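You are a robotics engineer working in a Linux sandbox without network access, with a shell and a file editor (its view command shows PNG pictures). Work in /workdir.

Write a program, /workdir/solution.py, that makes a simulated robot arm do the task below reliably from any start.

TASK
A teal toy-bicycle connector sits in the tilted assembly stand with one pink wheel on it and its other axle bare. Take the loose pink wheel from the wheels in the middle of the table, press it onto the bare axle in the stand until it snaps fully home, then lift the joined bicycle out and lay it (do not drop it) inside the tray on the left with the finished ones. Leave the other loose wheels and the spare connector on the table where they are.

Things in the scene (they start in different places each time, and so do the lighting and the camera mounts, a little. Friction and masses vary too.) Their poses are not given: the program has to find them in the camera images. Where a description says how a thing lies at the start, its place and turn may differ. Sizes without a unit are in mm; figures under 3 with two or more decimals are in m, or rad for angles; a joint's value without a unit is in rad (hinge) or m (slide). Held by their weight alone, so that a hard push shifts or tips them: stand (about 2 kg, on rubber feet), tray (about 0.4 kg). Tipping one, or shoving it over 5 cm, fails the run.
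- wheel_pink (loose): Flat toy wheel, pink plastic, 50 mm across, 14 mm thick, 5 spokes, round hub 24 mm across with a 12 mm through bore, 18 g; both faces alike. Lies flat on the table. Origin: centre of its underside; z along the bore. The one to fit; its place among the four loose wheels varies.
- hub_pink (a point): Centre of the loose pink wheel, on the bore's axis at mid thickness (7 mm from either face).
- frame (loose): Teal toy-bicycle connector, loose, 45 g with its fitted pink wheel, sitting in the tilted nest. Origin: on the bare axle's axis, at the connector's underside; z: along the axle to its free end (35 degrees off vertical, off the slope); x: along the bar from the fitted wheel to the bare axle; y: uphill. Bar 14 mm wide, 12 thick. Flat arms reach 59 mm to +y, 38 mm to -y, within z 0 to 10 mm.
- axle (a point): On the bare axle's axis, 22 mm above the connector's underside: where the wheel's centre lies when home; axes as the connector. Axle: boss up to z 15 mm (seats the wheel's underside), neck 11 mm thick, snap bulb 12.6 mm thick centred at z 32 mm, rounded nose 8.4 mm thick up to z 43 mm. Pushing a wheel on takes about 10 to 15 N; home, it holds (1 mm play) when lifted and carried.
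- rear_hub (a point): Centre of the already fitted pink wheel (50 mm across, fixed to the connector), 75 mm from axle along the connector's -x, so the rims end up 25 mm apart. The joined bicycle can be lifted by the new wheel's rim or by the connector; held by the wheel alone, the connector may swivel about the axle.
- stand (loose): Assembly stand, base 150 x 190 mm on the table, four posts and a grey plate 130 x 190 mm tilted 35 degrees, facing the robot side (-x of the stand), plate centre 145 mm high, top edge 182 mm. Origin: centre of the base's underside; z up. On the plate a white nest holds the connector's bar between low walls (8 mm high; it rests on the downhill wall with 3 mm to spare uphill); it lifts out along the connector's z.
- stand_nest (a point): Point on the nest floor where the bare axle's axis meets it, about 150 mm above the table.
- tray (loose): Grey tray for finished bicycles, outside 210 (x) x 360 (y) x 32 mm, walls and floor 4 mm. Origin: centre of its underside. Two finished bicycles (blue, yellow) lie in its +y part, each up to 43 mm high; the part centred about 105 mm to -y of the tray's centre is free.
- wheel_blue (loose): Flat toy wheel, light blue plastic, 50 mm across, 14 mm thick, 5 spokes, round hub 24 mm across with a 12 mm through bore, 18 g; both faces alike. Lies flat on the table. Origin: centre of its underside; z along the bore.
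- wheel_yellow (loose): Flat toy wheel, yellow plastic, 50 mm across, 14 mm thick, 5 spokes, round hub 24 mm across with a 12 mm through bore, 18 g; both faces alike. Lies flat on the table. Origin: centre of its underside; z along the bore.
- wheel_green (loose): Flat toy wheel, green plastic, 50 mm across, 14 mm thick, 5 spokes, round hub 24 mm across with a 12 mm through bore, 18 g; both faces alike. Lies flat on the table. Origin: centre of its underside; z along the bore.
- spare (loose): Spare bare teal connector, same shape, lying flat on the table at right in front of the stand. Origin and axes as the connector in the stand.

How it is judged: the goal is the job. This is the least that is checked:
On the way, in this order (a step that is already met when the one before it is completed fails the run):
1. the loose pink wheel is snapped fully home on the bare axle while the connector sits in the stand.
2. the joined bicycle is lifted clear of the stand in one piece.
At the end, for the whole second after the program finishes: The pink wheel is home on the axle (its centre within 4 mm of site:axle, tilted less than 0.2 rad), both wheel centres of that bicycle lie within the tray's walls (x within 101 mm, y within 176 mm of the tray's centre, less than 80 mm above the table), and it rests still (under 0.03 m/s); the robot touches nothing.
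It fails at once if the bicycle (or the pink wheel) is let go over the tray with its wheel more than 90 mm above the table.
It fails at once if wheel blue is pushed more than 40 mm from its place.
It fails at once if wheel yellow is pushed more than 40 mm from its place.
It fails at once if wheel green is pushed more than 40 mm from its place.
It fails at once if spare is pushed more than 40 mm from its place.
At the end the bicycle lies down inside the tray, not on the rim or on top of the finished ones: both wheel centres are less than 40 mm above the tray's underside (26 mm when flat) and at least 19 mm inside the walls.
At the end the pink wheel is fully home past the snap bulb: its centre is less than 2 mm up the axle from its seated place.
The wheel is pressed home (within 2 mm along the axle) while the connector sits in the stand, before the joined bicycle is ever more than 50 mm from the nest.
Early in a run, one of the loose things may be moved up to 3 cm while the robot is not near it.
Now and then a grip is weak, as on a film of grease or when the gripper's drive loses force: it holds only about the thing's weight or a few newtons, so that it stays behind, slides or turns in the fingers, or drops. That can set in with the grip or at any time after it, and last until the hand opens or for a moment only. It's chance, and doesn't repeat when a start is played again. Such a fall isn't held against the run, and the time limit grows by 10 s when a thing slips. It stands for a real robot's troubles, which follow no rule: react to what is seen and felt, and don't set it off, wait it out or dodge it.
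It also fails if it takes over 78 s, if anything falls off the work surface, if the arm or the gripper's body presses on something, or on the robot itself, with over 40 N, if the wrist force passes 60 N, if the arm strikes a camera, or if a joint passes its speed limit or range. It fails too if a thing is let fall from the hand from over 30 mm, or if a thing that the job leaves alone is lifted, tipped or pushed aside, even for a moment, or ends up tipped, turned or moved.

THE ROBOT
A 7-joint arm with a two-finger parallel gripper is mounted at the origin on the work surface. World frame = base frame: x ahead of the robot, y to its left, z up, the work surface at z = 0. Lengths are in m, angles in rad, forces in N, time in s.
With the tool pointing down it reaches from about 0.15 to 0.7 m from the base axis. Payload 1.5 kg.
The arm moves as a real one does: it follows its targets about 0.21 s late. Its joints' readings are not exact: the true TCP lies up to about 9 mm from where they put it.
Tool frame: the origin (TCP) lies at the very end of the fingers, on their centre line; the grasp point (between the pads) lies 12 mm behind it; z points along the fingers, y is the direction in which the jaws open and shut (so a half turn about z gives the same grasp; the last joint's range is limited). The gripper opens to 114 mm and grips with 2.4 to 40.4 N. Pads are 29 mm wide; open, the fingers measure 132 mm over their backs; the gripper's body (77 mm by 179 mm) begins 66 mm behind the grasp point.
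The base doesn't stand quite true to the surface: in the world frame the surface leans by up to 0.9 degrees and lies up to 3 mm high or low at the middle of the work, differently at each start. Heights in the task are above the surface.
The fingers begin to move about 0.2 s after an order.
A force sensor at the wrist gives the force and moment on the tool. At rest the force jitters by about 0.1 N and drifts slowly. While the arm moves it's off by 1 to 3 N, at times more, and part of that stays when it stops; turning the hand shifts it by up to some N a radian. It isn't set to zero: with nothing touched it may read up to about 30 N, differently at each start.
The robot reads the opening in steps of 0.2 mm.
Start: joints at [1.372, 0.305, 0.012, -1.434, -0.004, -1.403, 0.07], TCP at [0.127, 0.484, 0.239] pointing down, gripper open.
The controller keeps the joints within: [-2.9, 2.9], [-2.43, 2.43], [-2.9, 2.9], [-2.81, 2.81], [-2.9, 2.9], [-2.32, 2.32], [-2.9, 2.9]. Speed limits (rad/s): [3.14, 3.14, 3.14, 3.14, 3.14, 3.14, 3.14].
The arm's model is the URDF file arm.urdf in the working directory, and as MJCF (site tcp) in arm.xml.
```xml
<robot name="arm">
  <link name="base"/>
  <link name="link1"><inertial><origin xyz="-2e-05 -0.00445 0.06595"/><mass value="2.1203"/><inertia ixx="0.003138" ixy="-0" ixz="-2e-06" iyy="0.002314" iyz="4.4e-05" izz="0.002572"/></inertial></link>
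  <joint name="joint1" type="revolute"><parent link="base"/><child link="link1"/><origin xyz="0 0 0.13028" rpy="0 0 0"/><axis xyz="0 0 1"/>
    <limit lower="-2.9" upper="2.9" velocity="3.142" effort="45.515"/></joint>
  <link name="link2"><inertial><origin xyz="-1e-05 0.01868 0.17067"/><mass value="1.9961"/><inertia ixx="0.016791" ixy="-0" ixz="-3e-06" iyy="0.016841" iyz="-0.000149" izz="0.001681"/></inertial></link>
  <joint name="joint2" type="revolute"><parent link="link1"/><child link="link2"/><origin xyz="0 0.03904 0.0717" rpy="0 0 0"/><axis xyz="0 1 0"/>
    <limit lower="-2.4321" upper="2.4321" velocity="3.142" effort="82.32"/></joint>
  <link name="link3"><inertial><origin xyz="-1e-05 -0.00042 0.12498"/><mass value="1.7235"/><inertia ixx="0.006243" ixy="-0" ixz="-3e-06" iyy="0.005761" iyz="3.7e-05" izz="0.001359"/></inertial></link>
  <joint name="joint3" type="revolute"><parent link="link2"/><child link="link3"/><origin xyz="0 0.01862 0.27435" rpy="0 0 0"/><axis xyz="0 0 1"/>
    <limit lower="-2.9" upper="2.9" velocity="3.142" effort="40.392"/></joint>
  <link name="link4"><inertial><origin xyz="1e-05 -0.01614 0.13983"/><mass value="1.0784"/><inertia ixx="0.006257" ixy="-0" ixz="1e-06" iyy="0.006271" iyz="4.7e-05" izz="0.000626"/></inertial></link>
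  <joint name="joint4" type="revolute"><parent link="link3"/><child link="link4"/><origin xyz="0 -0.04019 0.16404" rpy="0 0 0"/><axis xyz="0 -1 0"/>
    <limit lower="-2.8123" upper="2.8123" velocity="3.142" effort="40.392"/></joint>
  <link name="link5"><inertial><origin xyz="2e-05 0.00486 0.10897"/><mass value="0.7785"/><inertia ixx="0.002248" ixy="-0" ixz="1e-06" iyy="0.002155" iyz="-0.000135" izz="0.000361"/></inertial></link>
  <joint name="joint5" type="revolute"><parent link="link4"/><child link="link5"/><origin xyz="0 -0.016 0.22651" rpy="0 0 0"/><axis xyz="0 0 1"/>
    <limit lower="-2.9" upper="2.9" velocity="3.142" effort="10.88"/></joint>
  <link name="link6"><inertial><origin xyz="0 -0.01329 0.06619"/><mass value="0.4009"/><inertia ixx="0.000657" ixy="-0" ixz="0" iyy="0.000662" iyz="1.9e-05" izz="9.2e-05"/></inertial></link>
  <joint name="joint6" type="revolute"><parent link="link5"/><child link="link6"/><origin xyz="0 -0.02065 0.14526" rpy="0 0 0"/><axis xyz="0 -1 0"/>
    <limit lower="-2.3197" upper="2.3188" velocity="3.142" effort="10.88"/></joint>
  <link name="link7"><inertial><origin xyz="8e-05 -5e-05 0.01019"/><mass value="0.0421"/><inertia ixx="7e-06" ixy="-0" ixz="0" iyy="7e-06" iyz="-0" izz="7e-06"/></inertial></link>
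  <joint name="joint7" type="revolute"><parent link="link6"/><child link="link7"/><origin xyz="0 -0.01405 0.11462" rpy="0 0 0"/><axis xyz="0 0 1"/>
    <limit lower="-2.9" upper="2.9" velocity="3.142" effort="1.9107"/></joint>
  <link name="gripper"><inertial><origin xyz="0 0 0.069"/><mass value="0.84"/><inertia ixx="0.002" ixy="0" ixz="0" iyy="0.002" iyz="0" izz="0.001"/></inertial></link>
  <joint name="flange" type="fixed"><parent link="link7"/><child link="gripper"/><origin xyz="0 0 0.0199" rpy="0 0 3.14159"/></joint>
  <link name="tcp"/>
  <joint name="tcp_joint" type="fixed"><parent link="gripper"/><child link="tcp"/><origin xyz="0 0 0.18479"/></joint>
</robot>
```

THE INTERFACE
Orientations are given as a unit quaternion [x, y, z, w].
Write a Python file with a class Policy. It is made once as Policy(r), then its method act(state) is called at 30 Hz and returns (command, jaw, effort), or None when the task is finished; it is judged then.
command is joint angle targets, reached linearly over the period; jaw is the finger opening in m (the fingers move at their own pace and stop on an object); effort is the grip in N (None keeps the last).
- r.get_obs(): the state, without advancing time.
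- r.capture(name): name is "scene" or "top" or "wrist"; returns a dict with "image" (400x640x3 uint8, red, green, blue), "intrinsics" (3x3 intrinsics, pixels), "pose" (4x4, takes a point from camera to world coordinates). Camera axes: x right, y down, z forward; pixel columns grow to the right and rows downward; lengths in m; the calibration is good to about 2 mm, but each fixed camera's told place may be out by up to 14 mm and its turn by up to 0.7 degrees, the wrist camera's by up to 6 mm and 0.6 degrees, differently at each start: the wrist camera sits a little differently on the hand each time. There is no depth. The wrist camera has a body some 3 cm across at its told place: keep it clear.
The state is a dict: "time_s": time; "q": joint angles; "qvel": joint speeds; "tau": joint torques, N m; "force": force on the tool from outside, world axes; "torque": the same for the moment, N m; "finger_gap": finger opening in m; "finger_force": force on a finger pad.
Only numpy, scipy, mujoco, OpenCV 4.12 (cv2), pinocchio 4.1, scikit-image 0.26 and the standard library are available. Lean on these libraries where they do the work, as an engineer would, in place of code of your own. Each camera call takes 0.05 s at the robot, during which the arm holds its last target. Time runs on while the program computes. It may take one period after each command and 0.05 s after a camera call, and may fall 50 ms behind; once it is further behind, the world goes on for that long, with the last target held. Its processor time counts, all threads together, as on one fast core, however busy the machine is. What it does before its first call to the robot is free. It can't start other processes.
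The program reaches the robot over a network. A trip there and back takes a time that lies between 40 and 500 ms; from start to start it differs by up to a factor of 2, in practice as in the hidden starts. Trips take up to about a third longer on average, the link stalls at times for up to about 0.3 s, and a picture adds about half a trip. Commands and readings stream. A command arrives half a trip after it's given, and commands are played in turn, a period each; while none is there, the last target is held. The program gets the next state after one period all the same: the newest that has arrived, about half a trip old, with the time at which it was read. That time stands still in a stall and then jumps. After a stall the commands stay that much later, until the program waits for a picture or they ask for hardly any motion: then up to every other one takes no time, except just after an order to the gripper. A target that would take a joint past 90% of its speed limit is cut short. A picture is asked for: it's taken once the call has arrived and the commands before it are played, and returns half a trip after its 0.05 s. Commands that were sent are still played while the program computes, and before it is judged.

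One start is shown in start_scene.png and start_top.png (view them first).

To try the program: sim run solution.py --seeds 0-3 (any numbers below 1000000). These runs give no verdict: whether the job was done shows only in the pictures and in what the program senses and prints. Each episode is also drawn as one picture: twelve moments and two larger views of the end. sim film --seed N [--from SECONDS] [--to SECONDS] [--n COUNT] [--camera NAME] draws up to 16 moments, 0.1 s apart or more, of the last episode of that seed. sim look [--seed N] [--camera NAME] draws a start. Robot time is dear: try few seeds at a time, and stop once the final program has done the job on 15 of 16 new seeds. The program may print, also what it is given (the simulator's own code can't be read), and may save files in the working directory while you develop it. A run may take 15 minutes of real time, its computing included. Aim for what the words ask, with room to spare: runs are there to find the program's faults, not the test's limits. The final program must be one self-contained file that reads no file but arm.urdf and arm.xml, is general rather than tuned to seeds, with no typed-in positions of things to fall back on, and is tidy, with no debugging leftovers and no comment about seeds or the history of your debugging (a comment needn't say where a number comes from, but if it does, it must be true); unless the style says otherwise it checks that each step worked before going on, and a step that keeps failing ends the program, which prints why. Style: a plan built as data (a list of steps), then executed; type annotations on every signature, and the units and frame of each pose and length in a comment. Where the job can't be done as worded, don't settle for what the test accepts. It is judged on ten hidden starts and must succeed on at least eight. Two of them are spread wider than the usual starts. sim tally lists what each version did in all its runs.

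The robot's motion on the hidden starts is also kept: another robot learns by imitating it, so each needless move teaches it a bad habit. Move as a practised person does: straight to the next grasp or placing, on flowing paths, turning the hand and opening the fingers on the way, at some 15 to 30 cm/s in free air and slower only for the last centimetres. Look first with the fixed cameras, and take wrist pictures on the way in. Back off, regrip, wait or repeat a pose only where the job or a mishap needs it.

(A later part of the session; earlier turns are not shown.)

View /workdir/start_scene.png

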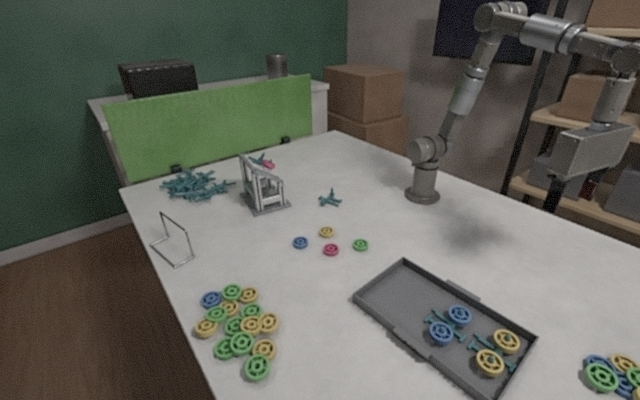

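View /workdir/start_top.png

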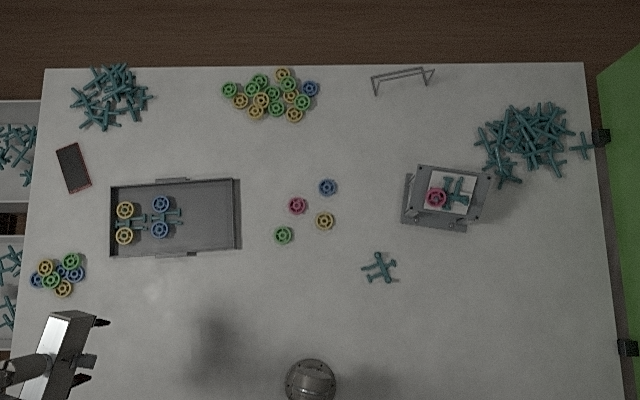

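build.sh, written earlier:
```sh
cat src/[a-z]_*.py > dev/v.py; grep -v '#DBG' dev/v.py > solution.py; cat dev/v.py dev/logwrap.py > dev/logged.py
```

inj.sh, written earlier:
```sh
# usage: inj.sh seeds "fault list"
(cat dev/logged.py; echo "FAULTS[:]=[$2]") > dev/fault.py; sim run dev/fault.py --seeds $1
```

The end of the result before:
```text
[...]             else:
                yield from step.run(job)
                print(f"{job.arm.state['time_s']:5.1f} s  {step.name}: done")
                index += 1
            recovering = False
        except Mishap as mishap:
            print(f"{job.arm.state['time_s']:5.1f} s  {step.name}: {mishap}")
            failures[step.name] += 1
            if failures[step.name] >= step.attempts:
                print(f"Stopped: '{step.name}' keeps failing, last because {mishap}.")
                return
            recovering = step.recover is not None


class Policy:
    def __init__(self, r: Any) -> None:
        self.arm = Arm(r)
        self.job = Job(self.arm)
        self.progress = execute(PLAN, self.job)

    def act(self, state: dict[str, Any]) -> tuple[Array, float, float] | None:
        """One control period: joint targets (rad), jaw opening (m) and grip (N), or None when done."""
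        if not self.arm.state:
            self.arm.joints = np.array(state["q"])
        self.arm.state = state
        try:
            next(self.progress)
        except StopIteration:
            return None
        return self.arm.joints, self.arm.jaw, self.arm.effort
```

```bash
cd /workdir && PYTHONPATH=dev python - <<'E'
from ed import *
sub(C,'''        support = float((np.abs(offsets - jacobian @ step)[counted[good]] < 1.2).sum() / max(counted.sum(), 30))
''','''        in_place = np.abs(offsets - jacobian @ step) < 1.2
        support = float(in_place[counted[good]].sum() / max(counted.sum(), 30))
''')
between(A,"# The things (m).","\n\n# ------",'''# The things (m).
WHEEL_RADIUS = 25 * MM
WHEEL_HALF = 7 * MM                               # half the wheel's thickness
WHEELBASE = 75 * MM                               # along the connector's -x
BAR_LENGTH = 90 * MM                              # along the connector's x
SEAT_Z = 22 * MM                                  # connector frame: centre of a wheel that is home
NOSE_Z = 43 * MM                                  # connector frame: end of the axle
REAR_HUB = np.array([-WHEELBASE, 0, SEAT_Z])      # connector frame: centre of the fitted wheel
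BICYCLE_MIDDLE = np.array([-37.5, 10.5, 0]) * MM  # connector frame: middle of its footprint
NEST_HEIGHT = 150 * MM                            # of the connector's origin above the table
STAND_TILT = np.radians(35)                       # rad: of the axle from the vertical
STAND_HALF = np.array([75, 95]) * MM              # stand frame: half the size of its base
STAND_MIDDLE = np.array([-37.5, 15, 0]) * MM      # connector frame: over the base's centre
STAND_TOP = 50 * MM                               # world z: the stand's top over the connector's origin
TRAY_HALF = np.array([105, 180]) * MM             # tray frame: half the outside size
TRAY_HEIGHT = 32 * MM                             # tray frame: top of the walls
TRAY_WALL = 4 * MM                                # thickness of walls and floor
TRAY_FREE = np.array([0, -104, 0]) * MM           # tray frame: middle of the free floor
''')
E
cat dev/ed.py; sh build.sh; sed -n 30,62p solution.py; awk 'length>110' solution.py; grep -n DBG src/*.py
```

```text
def sub(f,a,b):
    s=open(f).read(); assert s.count(a)==1,(f,a,s.count(a)); open(f,'w').write(s.replace(a,b))
def between(f,a,b,new):
    s=open(f).read(); i=s.index(a); j=s.index(b,i) if b else len(s); open(f,'w').write(s[:i]+new+s[j:])
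A,B,C,D,J,F=['src/'+n+'.py' for n in 'a_head b_shapes c_vision d_arm e_job f_plan'.split()]
Array = np.ndarray
Motion = Generator[None, None, Any]  # yields once per control period

MM = 1e-3
PERIOD = 1 / 30                      # s

REACH = 0.8                          # m: nothing the job needs lies further from the base

# The things (m).
WHEEL_RADIUS = 25 * MM
WHEEL_HALF = 7 * MM                               # half the wheel's thickness
WHEELBASE = 75 * MM                               # along the connector's -x
BAR_LENGTH = 90 * MM                              # along the connector's x
SEAT_Z = 22 * MM                                  # connector frame: centre of a wheel that is home
NOSE_Z = 43 * MM                                  # connector frame: end of the axle
REAR_HUB = np.array([-WHEELBASE, 0, SEAT_Z])      # connector frame: centre of the fitted wheel
BICYCLE_MIDDLE = np.array([-37.5, 10.5, 0]) * MM  # connector frame: middle of its footprint
NEST_HEIGHT = 150 * MM                            # of the connector's origin above the table
STAND_TILT = np.radians(35)                       # rad: of the axle from the vertical
STAND_HALF = np.array([75, 95]) * MM              # stand frame: half the size of its base
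STAND_MIDDLE = np.array([-37.5, 15, 0]) * MM      # connector frame: over the base's centre
STAND_TOP = 50 * MM                               # world z: the stand's top over the connector's origin
TRAY_HALF = np.array([105, 180]) * MM             # tray frame: half the outside size
TRAY_HEIGHT = 32 * MM                             # tray frame: top of the walls
TRAY_WALL = 4 * MM                                # thickness of walls and floor
TRAY_FREE = np.array([0, -104, 0]) * MM           # tray frame: middle of the free floor


# ---------------------------------------------------------------------------------- geometry

def pose_of(position: Sequence[float] = (0, 0, 0), rotation: Array | None = None) -> Array:
    """Pose from a position (m) and a rotation matrix, both in the parent frame."""
    pose = np.eye(4)
src/e_job.py:115:        print("  pressed",felt)  #DBG
src/e_job.py:164:        print("  landed",(arm.tool[2,3]-goal[2,3])*1e3,arm.state["force"][2]-airborne,sag*1e3)  #DBG
src/e_job.py:392:        print('  loose',round(fit.support,2),fit.pose[:3,3]*1e3,(fit.pose-self.wheel)[:3,3]*1e3,round(np.degrees(lean(fit.pose)),1),self.arm.mount_support)  #DBG
src/e_job.py:415:        print('  held',round(fit.support,2),relative(picture.tool,fit.pose)[:3,3]*1e3,round(np.degrees(lean(relative(picture.tool,fit.pose)@FLIP)),1))  #DBG
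src/e_job.py:438:        print('  conn',round(fit.support,2),relative(self.connector,fit.pose)[:3,3]*1e3)  #DBG
src/e_job.py:448:        print("  swivel",round(np.degrees(heading((self.held@self.swivel)[:3,0]))),round(match.support,2),picture.sample("teal", nose).mean())  #DBG
src/e_job.py:459:        print("  tray",self.tray[:3,3]*1e3,relative(guess,tray)[:3,3]*1e3,relative(tray,self.tray)[:3,3]*1e3,round(contrast,3))  #DBG
src/e_job.py:473:            print("  bike",round(fit.support,2),round(np.degrees(lean(fit.pose))))  #DBG
src/e_job.py:550:        print('  grasp',round(np.degrees(yaw)),round(yaws[best]),round(fingers[best]*1e3),round(stand[best]*1e3))  #DBG
```

```bash
cd /workdir && sim run dev/logged.py --seeds 1
```

```text
seed 1: ran (20.53 s, 0.16 s of it while the program computed)
  peaks (forces smoothed over 0.04 s; joint_speed as a share of its limit): {'wrist_N': 19.87, 'joint_speed': 0.39}
  printed:
      0.5 s  survey: done
      grasp 69 69 191 267
      loose 0.68 [435.4  44.7   3.6] [  8.4 -13.5  -3.4] 0.6 1.0
      grasp 69 69 51 267
      4.7 s  pick wheel: done
      held 1.0 [ 0.1 -0.2 -3.2] 1.2
      conn 0.96 [ 1.4  6.6 -4.9]
      held 0.98 [-0.2 -0.2 -2.7] 1.3
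      conn 0.9 [-0.   0.3 -0.2]
      8.4 s  line up: done
      pressed 16 N with the hand -2.1 mm from the seat
     11.2 s  press: done
      held 0.98 [-0.2 -0.3 -2.6] 1.5
      swivel 88 0.57 32.41862
      tray [539.9 453.4  -3.4] [6. 3. 0.] [0.  3.5 0. ] 0.092
     14.8 s  carry: done
      landed -3.354302547295688 3.031071521680177 [ 0.1  0.2 -1.1]
     18.1 s  lay: done
      bike 0.85 2
     19.2 s  confirm: done
    saved data/run_064226_.pkl125
seed 1 drawn, picture: /workdir/pics/film_26_1.png
1 run
```

```bash
cd /workdir && cat dev/show.py dev/logwrap.py; python -c "
import sys; sys.path.insert(0,'dev')
from show import *
P=load('-1'); print(type(P)); sheet(P if not isinstance(P,tuple) else P[0])
"
```

View /workdir/pics/film_26_1.png

```text
import sys;sys.path.insert(0,'dev')
from v import *
from kin import fk
import pickle,glob
np.set_printoptions(precision=1,suppress=True,linewidth=200)
def load(k):
    f=sorted(glob.glob('data/run_*'))[int(k)] if k.lstrip('-').isdigit() else k
    return pickle.load(open(f,'rb'))
def sheet(P,path='/tmp/a.png'):
    I=[cv2.putText(p['image'][...,::-1].copy(),'%d %.1f'%(k,p['st']['time_s']),(5,15),0,.5,(0,255,255)) for k,p in enumerate(P)]
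    while len(I)%3:I.append(I[0]*0)
    cv2.imwrite(path,np.vstack([np.hstack(I[i:i+3]) for i in range(0,len(I),3)]))
if __name__=='__main__':
    L,P,X=load(sys.argv[1]); sheet(P)
    if len(sys.argv)>2:
        t0,t1,st=float(sys.argv[2]),float(sys.argv[3]),int(sys.argv[4]);C=X.get('C',X.get('connector'));H=X.get('H',X.get('held'));f0=None
        for s,q,j,e in L[::st]:
            if t0<=s['time_s']<=t1:
                if f0 is None:f0=s['force'];m0=s['torque']
                w=lambda q:(np.linalg.inv(C)@fk(q)@H)[:3,3]*1e3
                print('%.2f'%s['time_s'],'cmd',w(q),'meas',w(s['q']),'F',(s['force']-f0)@C[:3,:3],'gap %.1f ff %.1f'%(s['finger_gap']*1e3,s['finger_force']),j,e)


import pickle as _pk, time as _tm; np.set_printoptions(precision=1,suppress=True,legacy='1.25')
class _R:
    def __init__(s,r,o): s.r=r; s.o=o
    def get_obs(s): return s.r.get_obs()
    def capture(s,n):
        c=s.r.capture(n); s.o.pics.append(dict(c,name=n,i=len(s.o.log),st=s.r.get_obs())); return c
_P=Policy
class Policy(_P):
    def __init__(s,r):
        s.log=[];s.pics=[];super().__init__(_R(r,s))
    def dump(s):
        import zlib
        ex={k:v for k,v in vars(s.job).items() if isinstance(v,np.ndarray)}
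        ex.update(mount=s.arm.mount,told=s.arm.told_mount)
        n='data/run_%s.pkl'%_tm.strftime('%H%M%S_')+str(zlib.crc32(s.log[0][0]['force'].tobytes())%1000)
        _pk.dump((s.log,s.pics,ex),open(n,'wb')); print('saved',n)
    def act(s,st):
        try: o=super().act(st)
        except Exception:
            import traceback; print(traceback.format_exc()); o=None
        if o is None: s.dump(); return None
        o=s.tamper(st,o)
        s.log.append((st,np.array(o[0]),o[1],o[2])); return o
    def tamper(s,st,o): return o
_now={'step':None,'n':0}
def _tag(st):
    def run(job):
        _now.update(step=st.name,n=0); yield from st.run(job)
    return replace(st,run=run)
PLAN[:]=[_tag(st) for st in PLAN]
FAULTS=[]
def _tamper(s,st,o):
    _now['n']+=1; q,j,e=o
    if j>0: s.weak=False
    for f in list(FAULTS):
        if f[0]==_now['step'] and _now['n']==f[1]:
            FAULTS.remove(f); print('INJECT',f,st['time_s'])
            if f[2]=='weak': s.weak=True
            else: s.opened=f[3] if len(f)>3 else 14
    if getattr(s,'opened',0)>0: s.opened-=1; j=.058
    if getattr(s,'weak',False): e=2.4
    return q,j,e
Policy.tamper=_tamper
<class 'tuple'>
Traceback (most recent call last):
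  File "<string>", line 4, in <module>
    P=load('-1'); print(type(P)); sheet(P if not isinstance(P,tuple) else P[0])
                                  ~~~~~^^^^^^^^^^^^^^^^^^^^^^^^^^^^^^^^^^^^^^^^
  File "/workdir/dev/show.py", line 10, in sheet
    I=[cv2.putText(p['image'][...,::-1].copy(),'%d %.1f'%(k,p['st']['time_s']),(5,15),0,.5,(0,255,255)) for k,p in enumerate(P)]
                   ~^^^^^^^^^
TypeError: tuple indices must be integers or slices, not str
```

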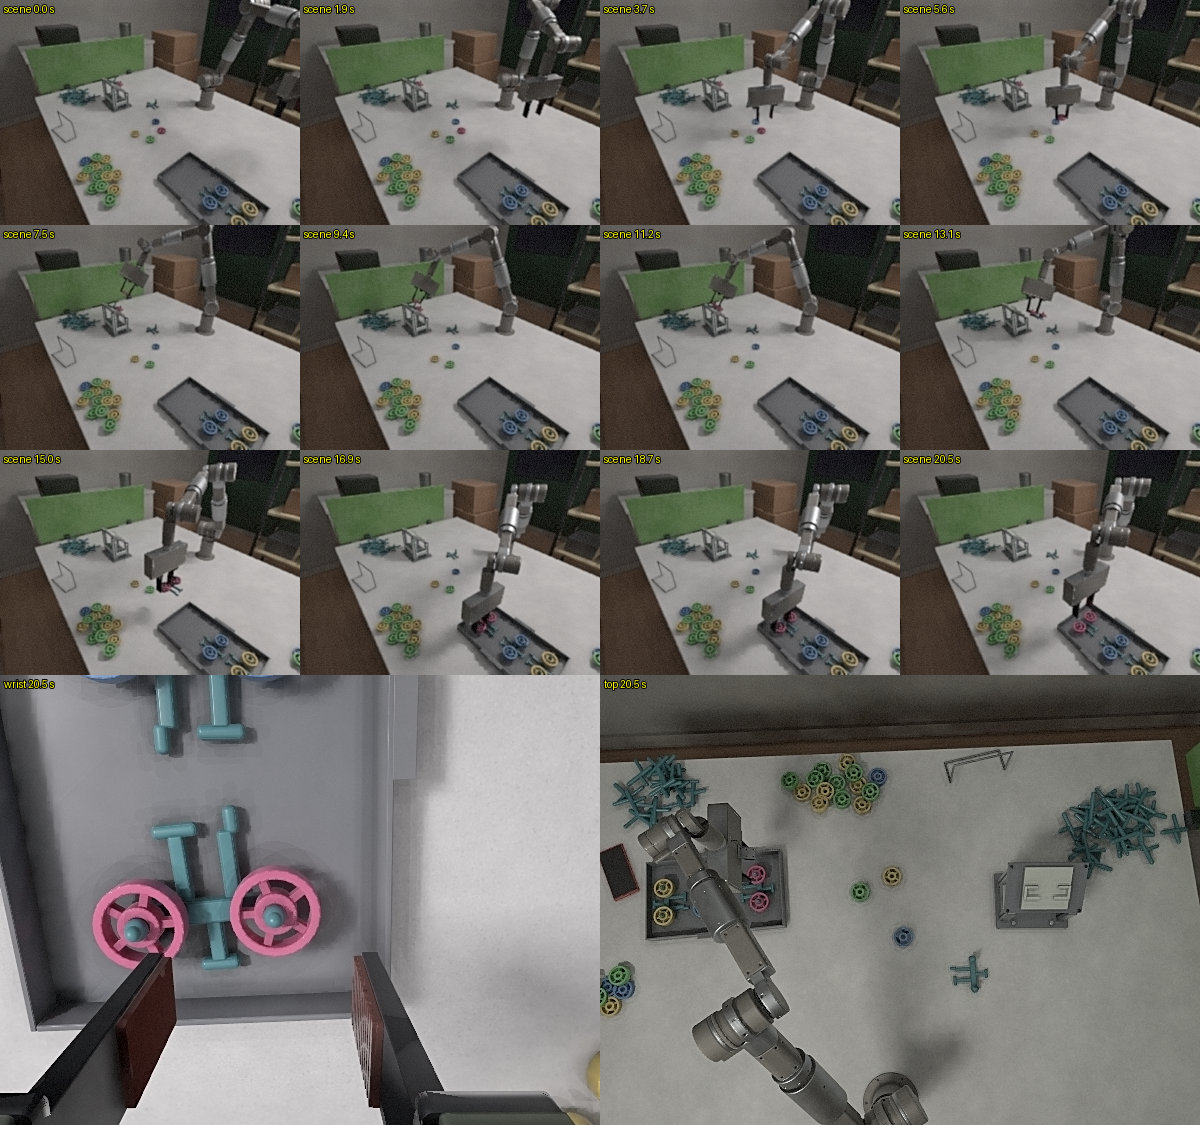

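```bash
cd /workdir && cat > dev/t9.py <<'E'
import sys; sys.path.insert(0,'dev')
from show import *
import glob
files=sorted(glob.glob('data/run_*'))
for f in files[-int(sys.argv[1]):]:
    L,P,X=load(f)
    W=[p for p in P if p['name']=='wrist']
    if len(W)<2 or 'told' not in X or X['told'] is None: continue
    p=W[1]; tool=p['pose']@np.linalg.inv(X['told'])
    pic=Picture(p['image'],p['intrinsics'],tool@X['mount'],tool)
    class A: gap=p['st']['finger_gap']
    j=Job(A); hid=j.hand_mask(pic)
    c=find_wheels(pic,shift(z=.007),hid)
    if not c: print(f,'none'); continue
    g=pose_of(min(c,key=lambda v:np.linalg.norm(v[:2]-tool[:2,3])))
    fit=fit_shape(pic,WHEEL,g,[0.01]*3+[.02,.02,1e-4],(12,8,5,3,2),hid)
    pts,n,off,noise=match_edges(pic,WHEEL,fit.pose,2,hid,True)
    o=off[noise==1.5]
    print(f,round(fit.support,2),fit.pose[:3,3]*1e3,len(o),np.isnan(o).sum(),np.nanmean(o).round(2),np.nanstd(o).round(2))
    if f==files[-1]:
        at=pic.project(apply(fit.pose,pts)); c0=at.mean(0).astype(int)
        I=p['image'][...,::-1].copy(); I=cv2.resize(I,None,fx=5,fy=5,interpolation=cv2.INTER_CUBIC)
        for a,nn,of in zip(at,n,off):
            cv2.circle(I,tuple(((a+.5)*5).astype(int)),2,(0,255,0) if abs(of)<1.2 else (255,0,0),-1)
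        cv2.imwrite('/tmp/a.png',I[max(0,c0[1]*5-350):c0[1]*5+350,max(0,c0[0]*5-450):c0[0]*5+450])
E
python dev/t9.py 30
```

View /tmp/a.png

```text
data/run_060813_.pkl125 0.82 [435.2  45.    3.1] 85 1 -0.29 0.68
data/run_061433_.pkl642 0.73 [504.9  -3.8   1. ] 84 10 -0.24 0.67
data/run_061434_.pkl944 0.81 [ 488.4 -116.1    0.8] 83 8 -0.2 0.59
data/run_061436_.pkl421 0.84 [661.3  61.3   3.4] 85 0 -0.32 0.65
data/run_061912_.pkl240 0.81 [521.7  43.2   2. ] 85 2 -0.25 0.66
data/run_061914_.pkl642 0.73 [505.   -3.8   1. ] 84 9 -0.28 0.68
data/run_061915_.pkl320 0.72 [420.4  42.2   4.9] 86 17 -0.14 0.58
data/run_061919_.pkl724 0.77 [ 568.4 -113.8    4.4] 88 13 -0.2 0.58
data/run_062118_.pkl91 0.72 [528.6 -94.1   2.6] 86 18 -0.24 0.53
data/run_062229_.pkl336 0.91 [484.7 -73.1   1.9] 85 1 -0.25 0.61
data/run_062315_.pkl39 0.71 [490.   89.4   5.4] 84 16 -0.19 0.57
data/run_062718_.pkl39 0.71 [489.9  89.5   5.6] 84 18 -0.16 0.58
data/run_062809_.pkl125 0.68 [435.5  44.6   3.4] 78 15 -0.24 0.71
data/run_062933_.pkl684 0.67 [476.7 -26.9   4.8] 86 21 -0.18 0.55
data/run_062940_.pkl705 0.84 [442.1  72.6  -2.7] 83 0 -0.18 0.72
data/run_062943_.pkl125 0.69 [435.5  44.6   3.6] 78 17 -0.21 0.61
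data/run_063108_.pkl39 0.7 [489.9  89.4   5.5] 84 18 -0.16 0.59
data/run_063140_.pkl224 0.88 [484.4 -42.8   3. ] 83 6 -0.26 0.52
data/run_063326_.pkl319 0.62 [675.2  56.9   3.8] 73 23 -0.25 0.51
data/run_063334_.pkl336 0.87 [484.7 -73.    2. ] 85 1 -0.26 0.64
data/run_063523_.pkl39 0.71 [489.9  89.4   5.4] 84 18 -0.15 0.58
data/run_063743_.pkl39 0.71 [489.9  89.5   5.7] 84 18 -0.18 0.6
data/run_064226_.pkl125 0.68 [435.4  44.7   3.6] 77 18 -0.2 0.6
```

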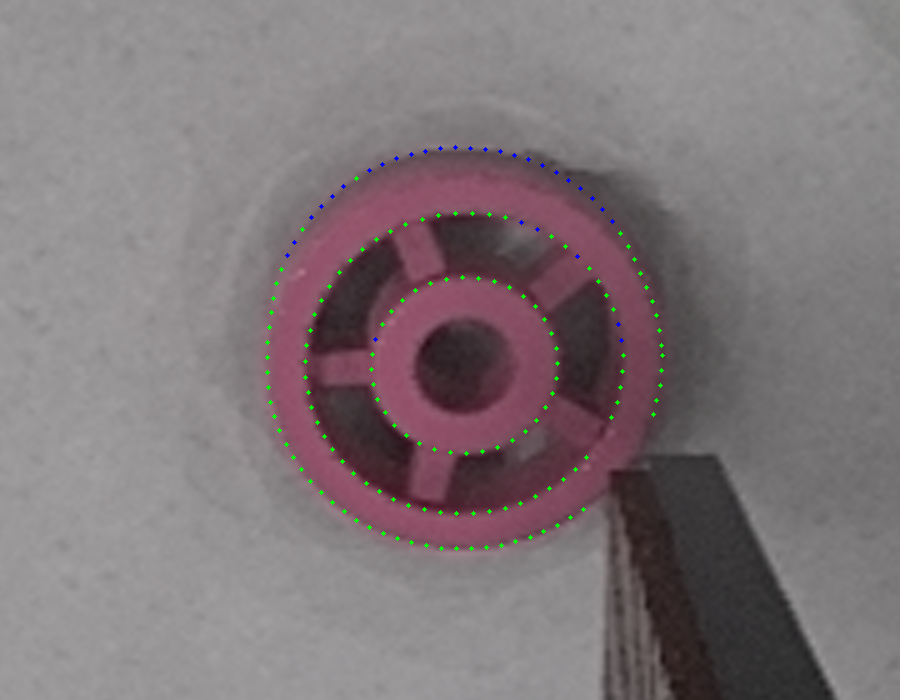

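```bash
cd /workdir && cat > dev/t10.py <<'E'
import sys; sys.path.insert(0,'dev')
from show import *
import glob
files=sorted(glob.glob('data/run_*'))
rng=np.random.default_rng(0)
def sup(pic,pose,hid):
    pts,n,off,noise=match_edges(pic,WHEEL,pose,2,hid,True)
    ok=np.abs(off)<1.2
    return round(ok[noise==1.5].mean(),2),round(ok[noise==.7].mean(),2),round(ok.mean(),2)
for f in files[-int(sys.argv[1]):]:
    L,P,X=load(f)
    W=[p for p in P if p['name']=='wrist']
    if len(W)<2 or 'told' not in X or X['told'] is None: continue
    p=W[1]; tool=p['pose']@np.linalg.inv(X['told'])
    out=[]
    for gain in (1,0.6):
        img=p['image'] if gain==1 else (p['image']*gain+rng.normal(0,1.5,p['image'].shape)).clip(0,255).astype(np.uint8)
        pic=Picture(img,p['intrinsics'],tool@X['mount'],tool)
        class A: gap=p['st']['finger_gap']
        j=Job(A); hid=j.hand_mask(pic)
        c=find_wheels(pic,shift(z=.007),hid)
        if not c: out.append('none'); continue
        g=pose_of(min(c,key=lambda v:np.linalg.norm(v[:2]-tool[:2,3])))
        fit=fit_shape(pic,WHEEL,g,[0.01]*3+[.02,.02,1e-4],(12,8,5,3,2),hid)
        out+= [tuple(map(float,sup(pic,fit.pose,hid))),fit.pose[:3,3]*1e3]
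        if gain==1: out+=['wrong',tuple(map(float,sup(pic,fit.pose@shift(.002),hid))),tuple(map(float,sup(pic,fit.pose@turn('X',.3),hid)))]
    print(f[-18:],*out)
E
python dev/t10.py 30
```

```text
run_060813_.pkl125 (0.82, 0.93, 0.88) [435.2  45.    3.1] wrong (0.2, 0.31, 0.26) (0.55, 0.52, 0.54) (0.84, 0.92, 0.88) [435.3  45.1   3.5]
run_061433_.pkl642 (0.71, 0.95, 0.84) [504.9  -3.8   1. ] wrong (0.28, 0.24, 0.26) (0.5, 0.48, 0.49) (0.73, 0.89, 0.81) [504.9  -3.6   1.3]
run_061434_.pkl944 (0.84, 0.92, 0.88) [ 488.4 -116.1    0.8] wrong (0.33, 0.26, 0.29) (0.56, 0.49, 0.52) (0.8, 0.9, 0.85) [ 488.4 -116.1    0.8]
run_061436_.pkl421 (0.84, 0.98, 0.91) [661.3  61.3   3.4] wrong (0.19, 0.24, 0.22) (0.53, 0.56, 0.55) (0.85, 0.96, 0.91) [661.3  61.4   3.6]
run_061912_.pkl240 (0.81, 0.89, 0.85) [521.7  43.2   2. ] wrong (0.24, 0.28, 0.26) (0.52, 0.56, 0.54) (0.86, 0.85, 0.86) [521.7  43.3   2.1]
run_061914_.pkl642 (0.71, 0.95, 0.84) [505.   -3.8   1. ] wrong (0.24, 0.26, 0.25) (0.49, 0.49, 0.49) (0.81, 0.9, 0.86) [505.   -3.8   1. ]
run_061915_.pkl320 (0.72, 0.93, 0.83) [420.4  42.2   4.9] wrong (0.17, 0.23, 0.2) (0.41, 0.54, 0.48) (0.83, 0.91, 0.87) [420.4  42.1   4.7]
run_061919_.pkl724 (0.77, 0.89, 0.83) [ 568.4 -113.8    4.4] wrong (0.17, 0.26, 0.22) (0.44, 0.52, 0.48) (0.75, 0.85, 0.8) [ 568.4 -113.7    4.7]
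/run_062118_.pkl91 (0.71, 1.0, 0.86) [528.6 -94.1   2.6] wrong (0.19, 0.24, 0.21) (0.44, 0.5, 0.47) (0.78, 0.96, 0.87) [528.6 -94.1   2.5]
run_062229_.pkl336 (0.92, 0.99, 0.96) [484.7 -73.1   1.9] wrong (0.27, 0.25, 0.26) (0.57, 0.51, 0.54) (0.87, 0.98, 0.93) [484.7 -72.9   2.4]
/run_062315_.pkl39 (0.71, 0.97, 0.85) [490.   89.4   5.4] wrong (0.21, 0.22, 0.22) (0.43, 0.49, 0.46) (0.8, 0.96, 0.88) [489.9  89.4   5.5]
/run_062718_.pkl39 (0.71, 0.95, 0.84) [489.9  89.5   5.6] wrong (0.2, 0.27, 0.24) (0.41, 0.46, 0.44) (0.77, 0.95, 0.87) [489.9  89.4   5.4]
run_062809_.pkl125 (0.69, 0.93, 0.82) [435.5  44.6   3.4] wrong (0.22, 0.28, 0.25) (0.45, 0.51, 0.48) (0.82, 0.88, 0.86) [435.4  44.5   3.2]
run_062933_.pkl684 (0.69, 1.0, 0.85) [476.7 -26.9   4.8] wrong (0.17, 0.27, 0.23) (0.41, 0.51, 0.46) (0.79, 0.98, 0.89) [476.7 -26.9   4.9]
run_062940_.pkl705 (0.84, 0.8, 0.82) [442.1  72.6  -2.7] wrong (0.2, 0.24, 0.22) (0.69, 0.52, 0.6) (0.78, 0.73, 0.75) [442.2  72.7  -2.3]
run_062943_.pkl125 (0.68, 0.93, 0.82) [435.5  44.6   3.6] wrong (0.22, 0.29, 0.26) (0.43, 0.49, 0.47) (0.74, 0.92, 0.84) [435.6  44.7   4. ]
/run_063108_.pkl39 (0.7, 0.94, 0.83) [489.9  89.4   5.5] wrong (0.18, 0.27, 0.23) (0.4, 0.45, 0.42) (0.81, 0.92, 0.87) [489.9  89.3   5.2]
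run_063140_.pkl224 (0.87, 0.96, 0.92) [484.4 -42.8   3. ] wrong (0.27, 0.27, 0.27) (0.49, 0.5, 0.5) (0.77, 0.94, 0.86) [484.5 -42.5   3.6]
run_063326_.pkl319 (0.62, 0.94, 0.8) [675.2  56.9   3.8] wrong (0.14, 0.2, 0.17) (0.46, 0.49, 0.48) (0.7, 0.89, 0.8) [675.2  56.8   3.8]
run_063334_.pkl336 (0.89, 0.99, 0.94) [484.7 -73.    2. ] wrong (0.26, 0.27, 0.27) (0.56, 0.51, 0.53) (0.75, 0.98, 0.87) [484.6 -72.8   2.6]
/run_063523_.pkl39 (0.7, 0.93, 0.82) [489.9  89.4   5.4] wrong (0.2, 0.27, 0.24) (0.4, 0.45, 0.42) (0.83, 0.92, 0.88) [489.9  89.3   5. ]
/run_063743_.pkl39 (0.7, 0.95, 0.83) [489.9  89.5   5.7] wrong (0.18, 0.27, 0.23) (0.4, 0.47, 0.44) (0.79, 0.91, 0.85) [489.9  89.4   5.3]
run_064226_.pkl125 (0.68, 0.94, 0.82) [435.4  44.7   3.6] wrong (0.23, 0.24, 0.24) (0.45, 0.46, 0.46) (0.82, 0.9, 0.87) [435.4  44.7   3.6]
```

```bash
cd /workdir && PYTHONPATH=dev python - <<'E'
from ed import *
sub(C,'''        counted = noise == noise.max(initial=0)  # the outline if there is one, else the marks
''','''        outline = noise == OUTLINE_NOISE
''')
sub(C,'''        support = float(in_place[counted[good]].sum() / max(counted.sum(), 30))
''','''        # Shade can hide part of the outline, and a bright background can hide the marks.
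        support = float(max(in_place[outline[good]].sum() / max(outline.sum(), 30),
                            in_place.sum() / max(len(good), 30)))
''')
sub(C,"np.full(len(offsets), 1.5)","np.full(len(offsets), OUTLINE_NOISE)")
sub(C,"np.full(len(offsets), 0.7)","np.full(len(offsets), MARK_NOISE)")
sub(C,'''# OpenCV's 0 to 180
''','''# OpenCV's 0 to 180
OUTLINE_NOISE, MARK_NOISE = 1.5, 0.7                # pixels
''')
sub(J,'''        if fit.support < 0.6:  # it may lean on something
            fit = fit_shape(picture, WHEEL, guess, [0.02] * 3 + [0.4, 0.4, 1e-4],
                            (16, 16, 12, 8, 5, 3, 3, 2), hidden)
''','''        if fit.support < 0.7:  # it may lean on something
            leaning = fit_shape(picture, WHEEL, guess, [0.02] * 3 + [0.4, 0.4, 1e-4],
                                (16, 16, 12, 8, 5, 3, 3, 2), hidden)
            fit = leaning if leaning.support > fit.support + 0.1 else fit
''')
E
sh build.sh; awk 'length>110' solution.py; python dev/t9.py 30 | cut -c1-70; sh inj.sh 8 "('line up',1,'open',20),('press',5,'weak'),('carry',1,'open',20)"
```

```text
data/run_060813_.pkl125 0.88 [435.2  45.    3.1] 85 1 -0.29 0.68
data/run_061433_.pkl642 0.84 [504.9  -3.8   1. ] 84 10 -0.24 0.67
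data/run_061434_.pkl944 0.87 [ 488.4 -116.1    0.8] 83 8 -0.2 0.59
data/run_061436_.pkl421 0.91 [661.3  61.3   3.4] 85 0 -0.32 0.65
data/run_061912_.pkl240 0.85 [521.7  43.2   2. ] 85 2 -0.25 0.66
data/run_061914_.pkl642 0.84 [505.   -3.8   1. ] 84 9 -0.28 0.68
data/run_061915_.pkl320 0.83 [420.4  42.2   4.9] 86 17 -0.14 0.58
data/run_061919_.pkl724 0.84 [ 568.4 -113.8    4.4] 88 13 -0.2 0.58
data/run_062118_.pkl91 0.87 [528.6 -94.1   2.6] 86 18 -0.24 0.53
data/run_062229_.pkl336 0.95 [484.7 -73.1   1.9] 85 1 -0.25 0.61
data/run_062315_.pkl39 0.85 [490.   89.4   5.4] 84 16 -0.19 0.57
data/run_062718_.pkl39 0.84 [489.9  89.5   5.6] 84 18 -0.16 0.58
data/run_062809_.pkl125 0.81 [435.5  44.6   3.4] 78 15 -0.24 0.71
data/run_062933_.pkl684 0.85 [476.7 -26.9   4.8] 86 21 -0.18 0.55
data/run_062940_.pkl705 0.84 [442.1  72.6  -2.7] 83 0 -0.18 0.72
data/run_062943_.pkl125 0.83 [435.5  44.6   3.6] 78 17 -0.21 0.61
data/run_063108_.pkl39 0.83 [489.9  89.4   5.5] 84 18 -0.16 0.59
data/run_063140_.pkl224 0.92 [484.4 -42.8   3. ] 83 6 -0.26 0.52
data/run_063326_.pkl319 0.8 [675.2  56.9   3.8] 73 23 -0.25 0.51
data/run_063334_.pkl336 0.93 [484.7 -73.    2. ] 85 1 -0.26 0.64
data/run_063523_.pkl39 0.83 [489.9  89.4   5.4] 84 18 -0.15 0.58
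data/run_063743_.pkl39 0.84 [489.9  89.5   5.7] 84 18 -0.18 0.6
data/run_064226_.pkl125 0.82 [435.4  44.7   3.6] 77 18 -0.2 0.6
seed 8: ran (32.58 s, 0.36 s of it while the program computed)
  peaks (forces smoothed over 0.04 s; joint_speed as a share of its limit): {'wrist_N': 17.78, 'joint_speed': 0.53}
  printed:
      0.7 s  survey: done
      grasp 62 92 23 44
      loose 0.85 [528.5 -94.1   2.5] [14.6 16.4 -4.5] 0.2 1.0
      grasp 92 92 260 44
      5.9 s  pick wheel: done
    INJECT ('line up', 1, 'open', 20) 5.9167
      6.7 s  line up: the wheel slipped out of the fingers
      grasp 62 92 259 44
      loose 0.86 [526.1 -92.9   2.7] [-0.6  0.7  0.3] 0.1 1.0
      grasp 92 92 258 45
     10.2 s  pick wheel: done
      held 0.96 [-0.  -0.1 -4.1] 0.2
      conn 0.91 [ 8.6 -4.6  4.4]
      held 0.92 [-0.3 -0.1 -3.7] 0.6
      conn 0.94 [-0.8 -0.4  0.7]
     13.4 s  line up: done
    INJECT ('press', 5, 'weak') 13.5167
      pressed 5 N with the hand -6.2 mm from the seat
     16.1 s  press: the wheel did not seat (5 N with the hand -6.2 mm from the seat)
      held 0.99 [  0.   -0.1 -10. ] 0.9
      pressed 17 N with the hand -2.2 mm from the seat
     18.9 s  press: done
    INJECT ('carry', 1, 'open', 20) 18.95
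     19.8 s  carry: the bicycle slipped out of the fingers
      grasp 62 62 419 53
      bike 0.72 35
      grasp 152 112 25 51
      held 0.86 [-1.4 -0.3 -2.7] 0.6
      swivel 138 0.97 25.162436
      tray [453.7 364.4  -4.3] [-12.   3.   0.] [-8.4 -8.7  0. ] 0.041
     26.9 s  carry: done
      landed 0.17392821975409714 3.51056377790324 [-0.1  0.1  0.8]
     30.0 s  lay: done
      bike 0.85 1
     31.1 s  confirm: done
    saved data/run_064448_.pkl91
seed 8 drawn, picture: /workdir/pics/film_27_8.png
1 run
```

```bash
cd /workdir && md5sum solution.py && grep -c DBG solution.py; sim run solution.py --seeds 100-103
```

```text
a8bb063c6165b779057f44a1ba647e15  solution.py
0
seed 100: ran (19.8 s, 0.15 s of it while the program computed)
  peaks (forces smoothed over 0.04 s; joint_speed as a share of its limit): {'wrist_N': 28.49, 'joint_speed': 0.38}
  printed:
      0.7 s  survey: done
      5.2 s  pick wheel: done
      8.9 s  line up: done
     11.3 s  press: done
     14.3 s  carry: done
     17.2 s  lay: done
     18.4 s  confirm: done
seed 101: ran (18.45 s, 0.14 s of it while the program computed)
  peaks (forces smoothed over 0.04 s; joint_speed as a share of its limit): {'wrist_N': 19.65, 'joint_speed': 0.29}
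  printed:
      0.5 s  survey: done
      5.0 s  pick wheel: done
      8.1 s  line up: done
     10.6 s  press: done
     13.2 s  carry: done
     16.1 s  lay: done
     17.1 s  confirm: done
seed 102: ran (18.4 s, 0.17 s of it while the program computed)
  peaks (forces smoothed over 0.04 s; joint_speed as a share of its limit): {'wrist_N': 17.59, 'joint_speed': 0.26}
  printed:
      0.5 s  survey: done
      5.1 s  pick wheel: done
      8.6 s  line up: done
     10.7 s  press: done
     13.2 s  carry: done
     16.0 s  lay: done
     17.0 s  confirm: done
seed 103: ran (19.49 s, 0.2 s of it while the program computed)
  peaks (forces smoothed over 0.04 s; joint_speed as a share of its limit): {'wrist_N': 17.64, 'joint_speed': 0.33}
  printed:
      0.6 s  survey: done
      5.1 s  pick wheel: done
      8.7 s  line up: done
     11.2 s  press: done
     13.9 s  carry: done
     16.9 s  lay: done
     18.1 s  confirm: done
seed 100 drawn, picture: /workdir/pics/film_31_100.png
seed 101 drawn, picture: /workdir/pics/film_31_101.png
seed 102 drawn, picture: /workdir/pics/film_31_102.png
seed 103 drawn, picture: /workdir/pics/film_31_103.png
4 run
```

```bash
cd /workdir && cat > dev/ends.py <<'E'
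import sys,glob,cv2,numpy as np,os
I=[]
for s in sys.argv[1:]:
    f=max(glob.glob(f'pics/film_*_{s}.png'),key=os.path.getmtime)
    im=cv2.imread(f)[675:]
    I.append(cv2.putText(im.copy(),s,(500,30),0,1,(0,255,255),2))
cv2.imwrite('/tmp/a.png',np.vstack(I))
E
python dev/ends.py 100 101 102 103; sim tally | tail -2
```

View /tmp/a.png

```text
version 17, dev/fault.py: 1 runs, on seeds 8; peak wrist force 18 N, highest fall 2 mm, largest shift of a thing to be left alone 0 mm
version 18, solution.py as it stands: 4 runs, on seeds 100-103; peak wrist force 28 N, highest fall 2 mm, largest shift of a thing to be left alone 0 mm
```

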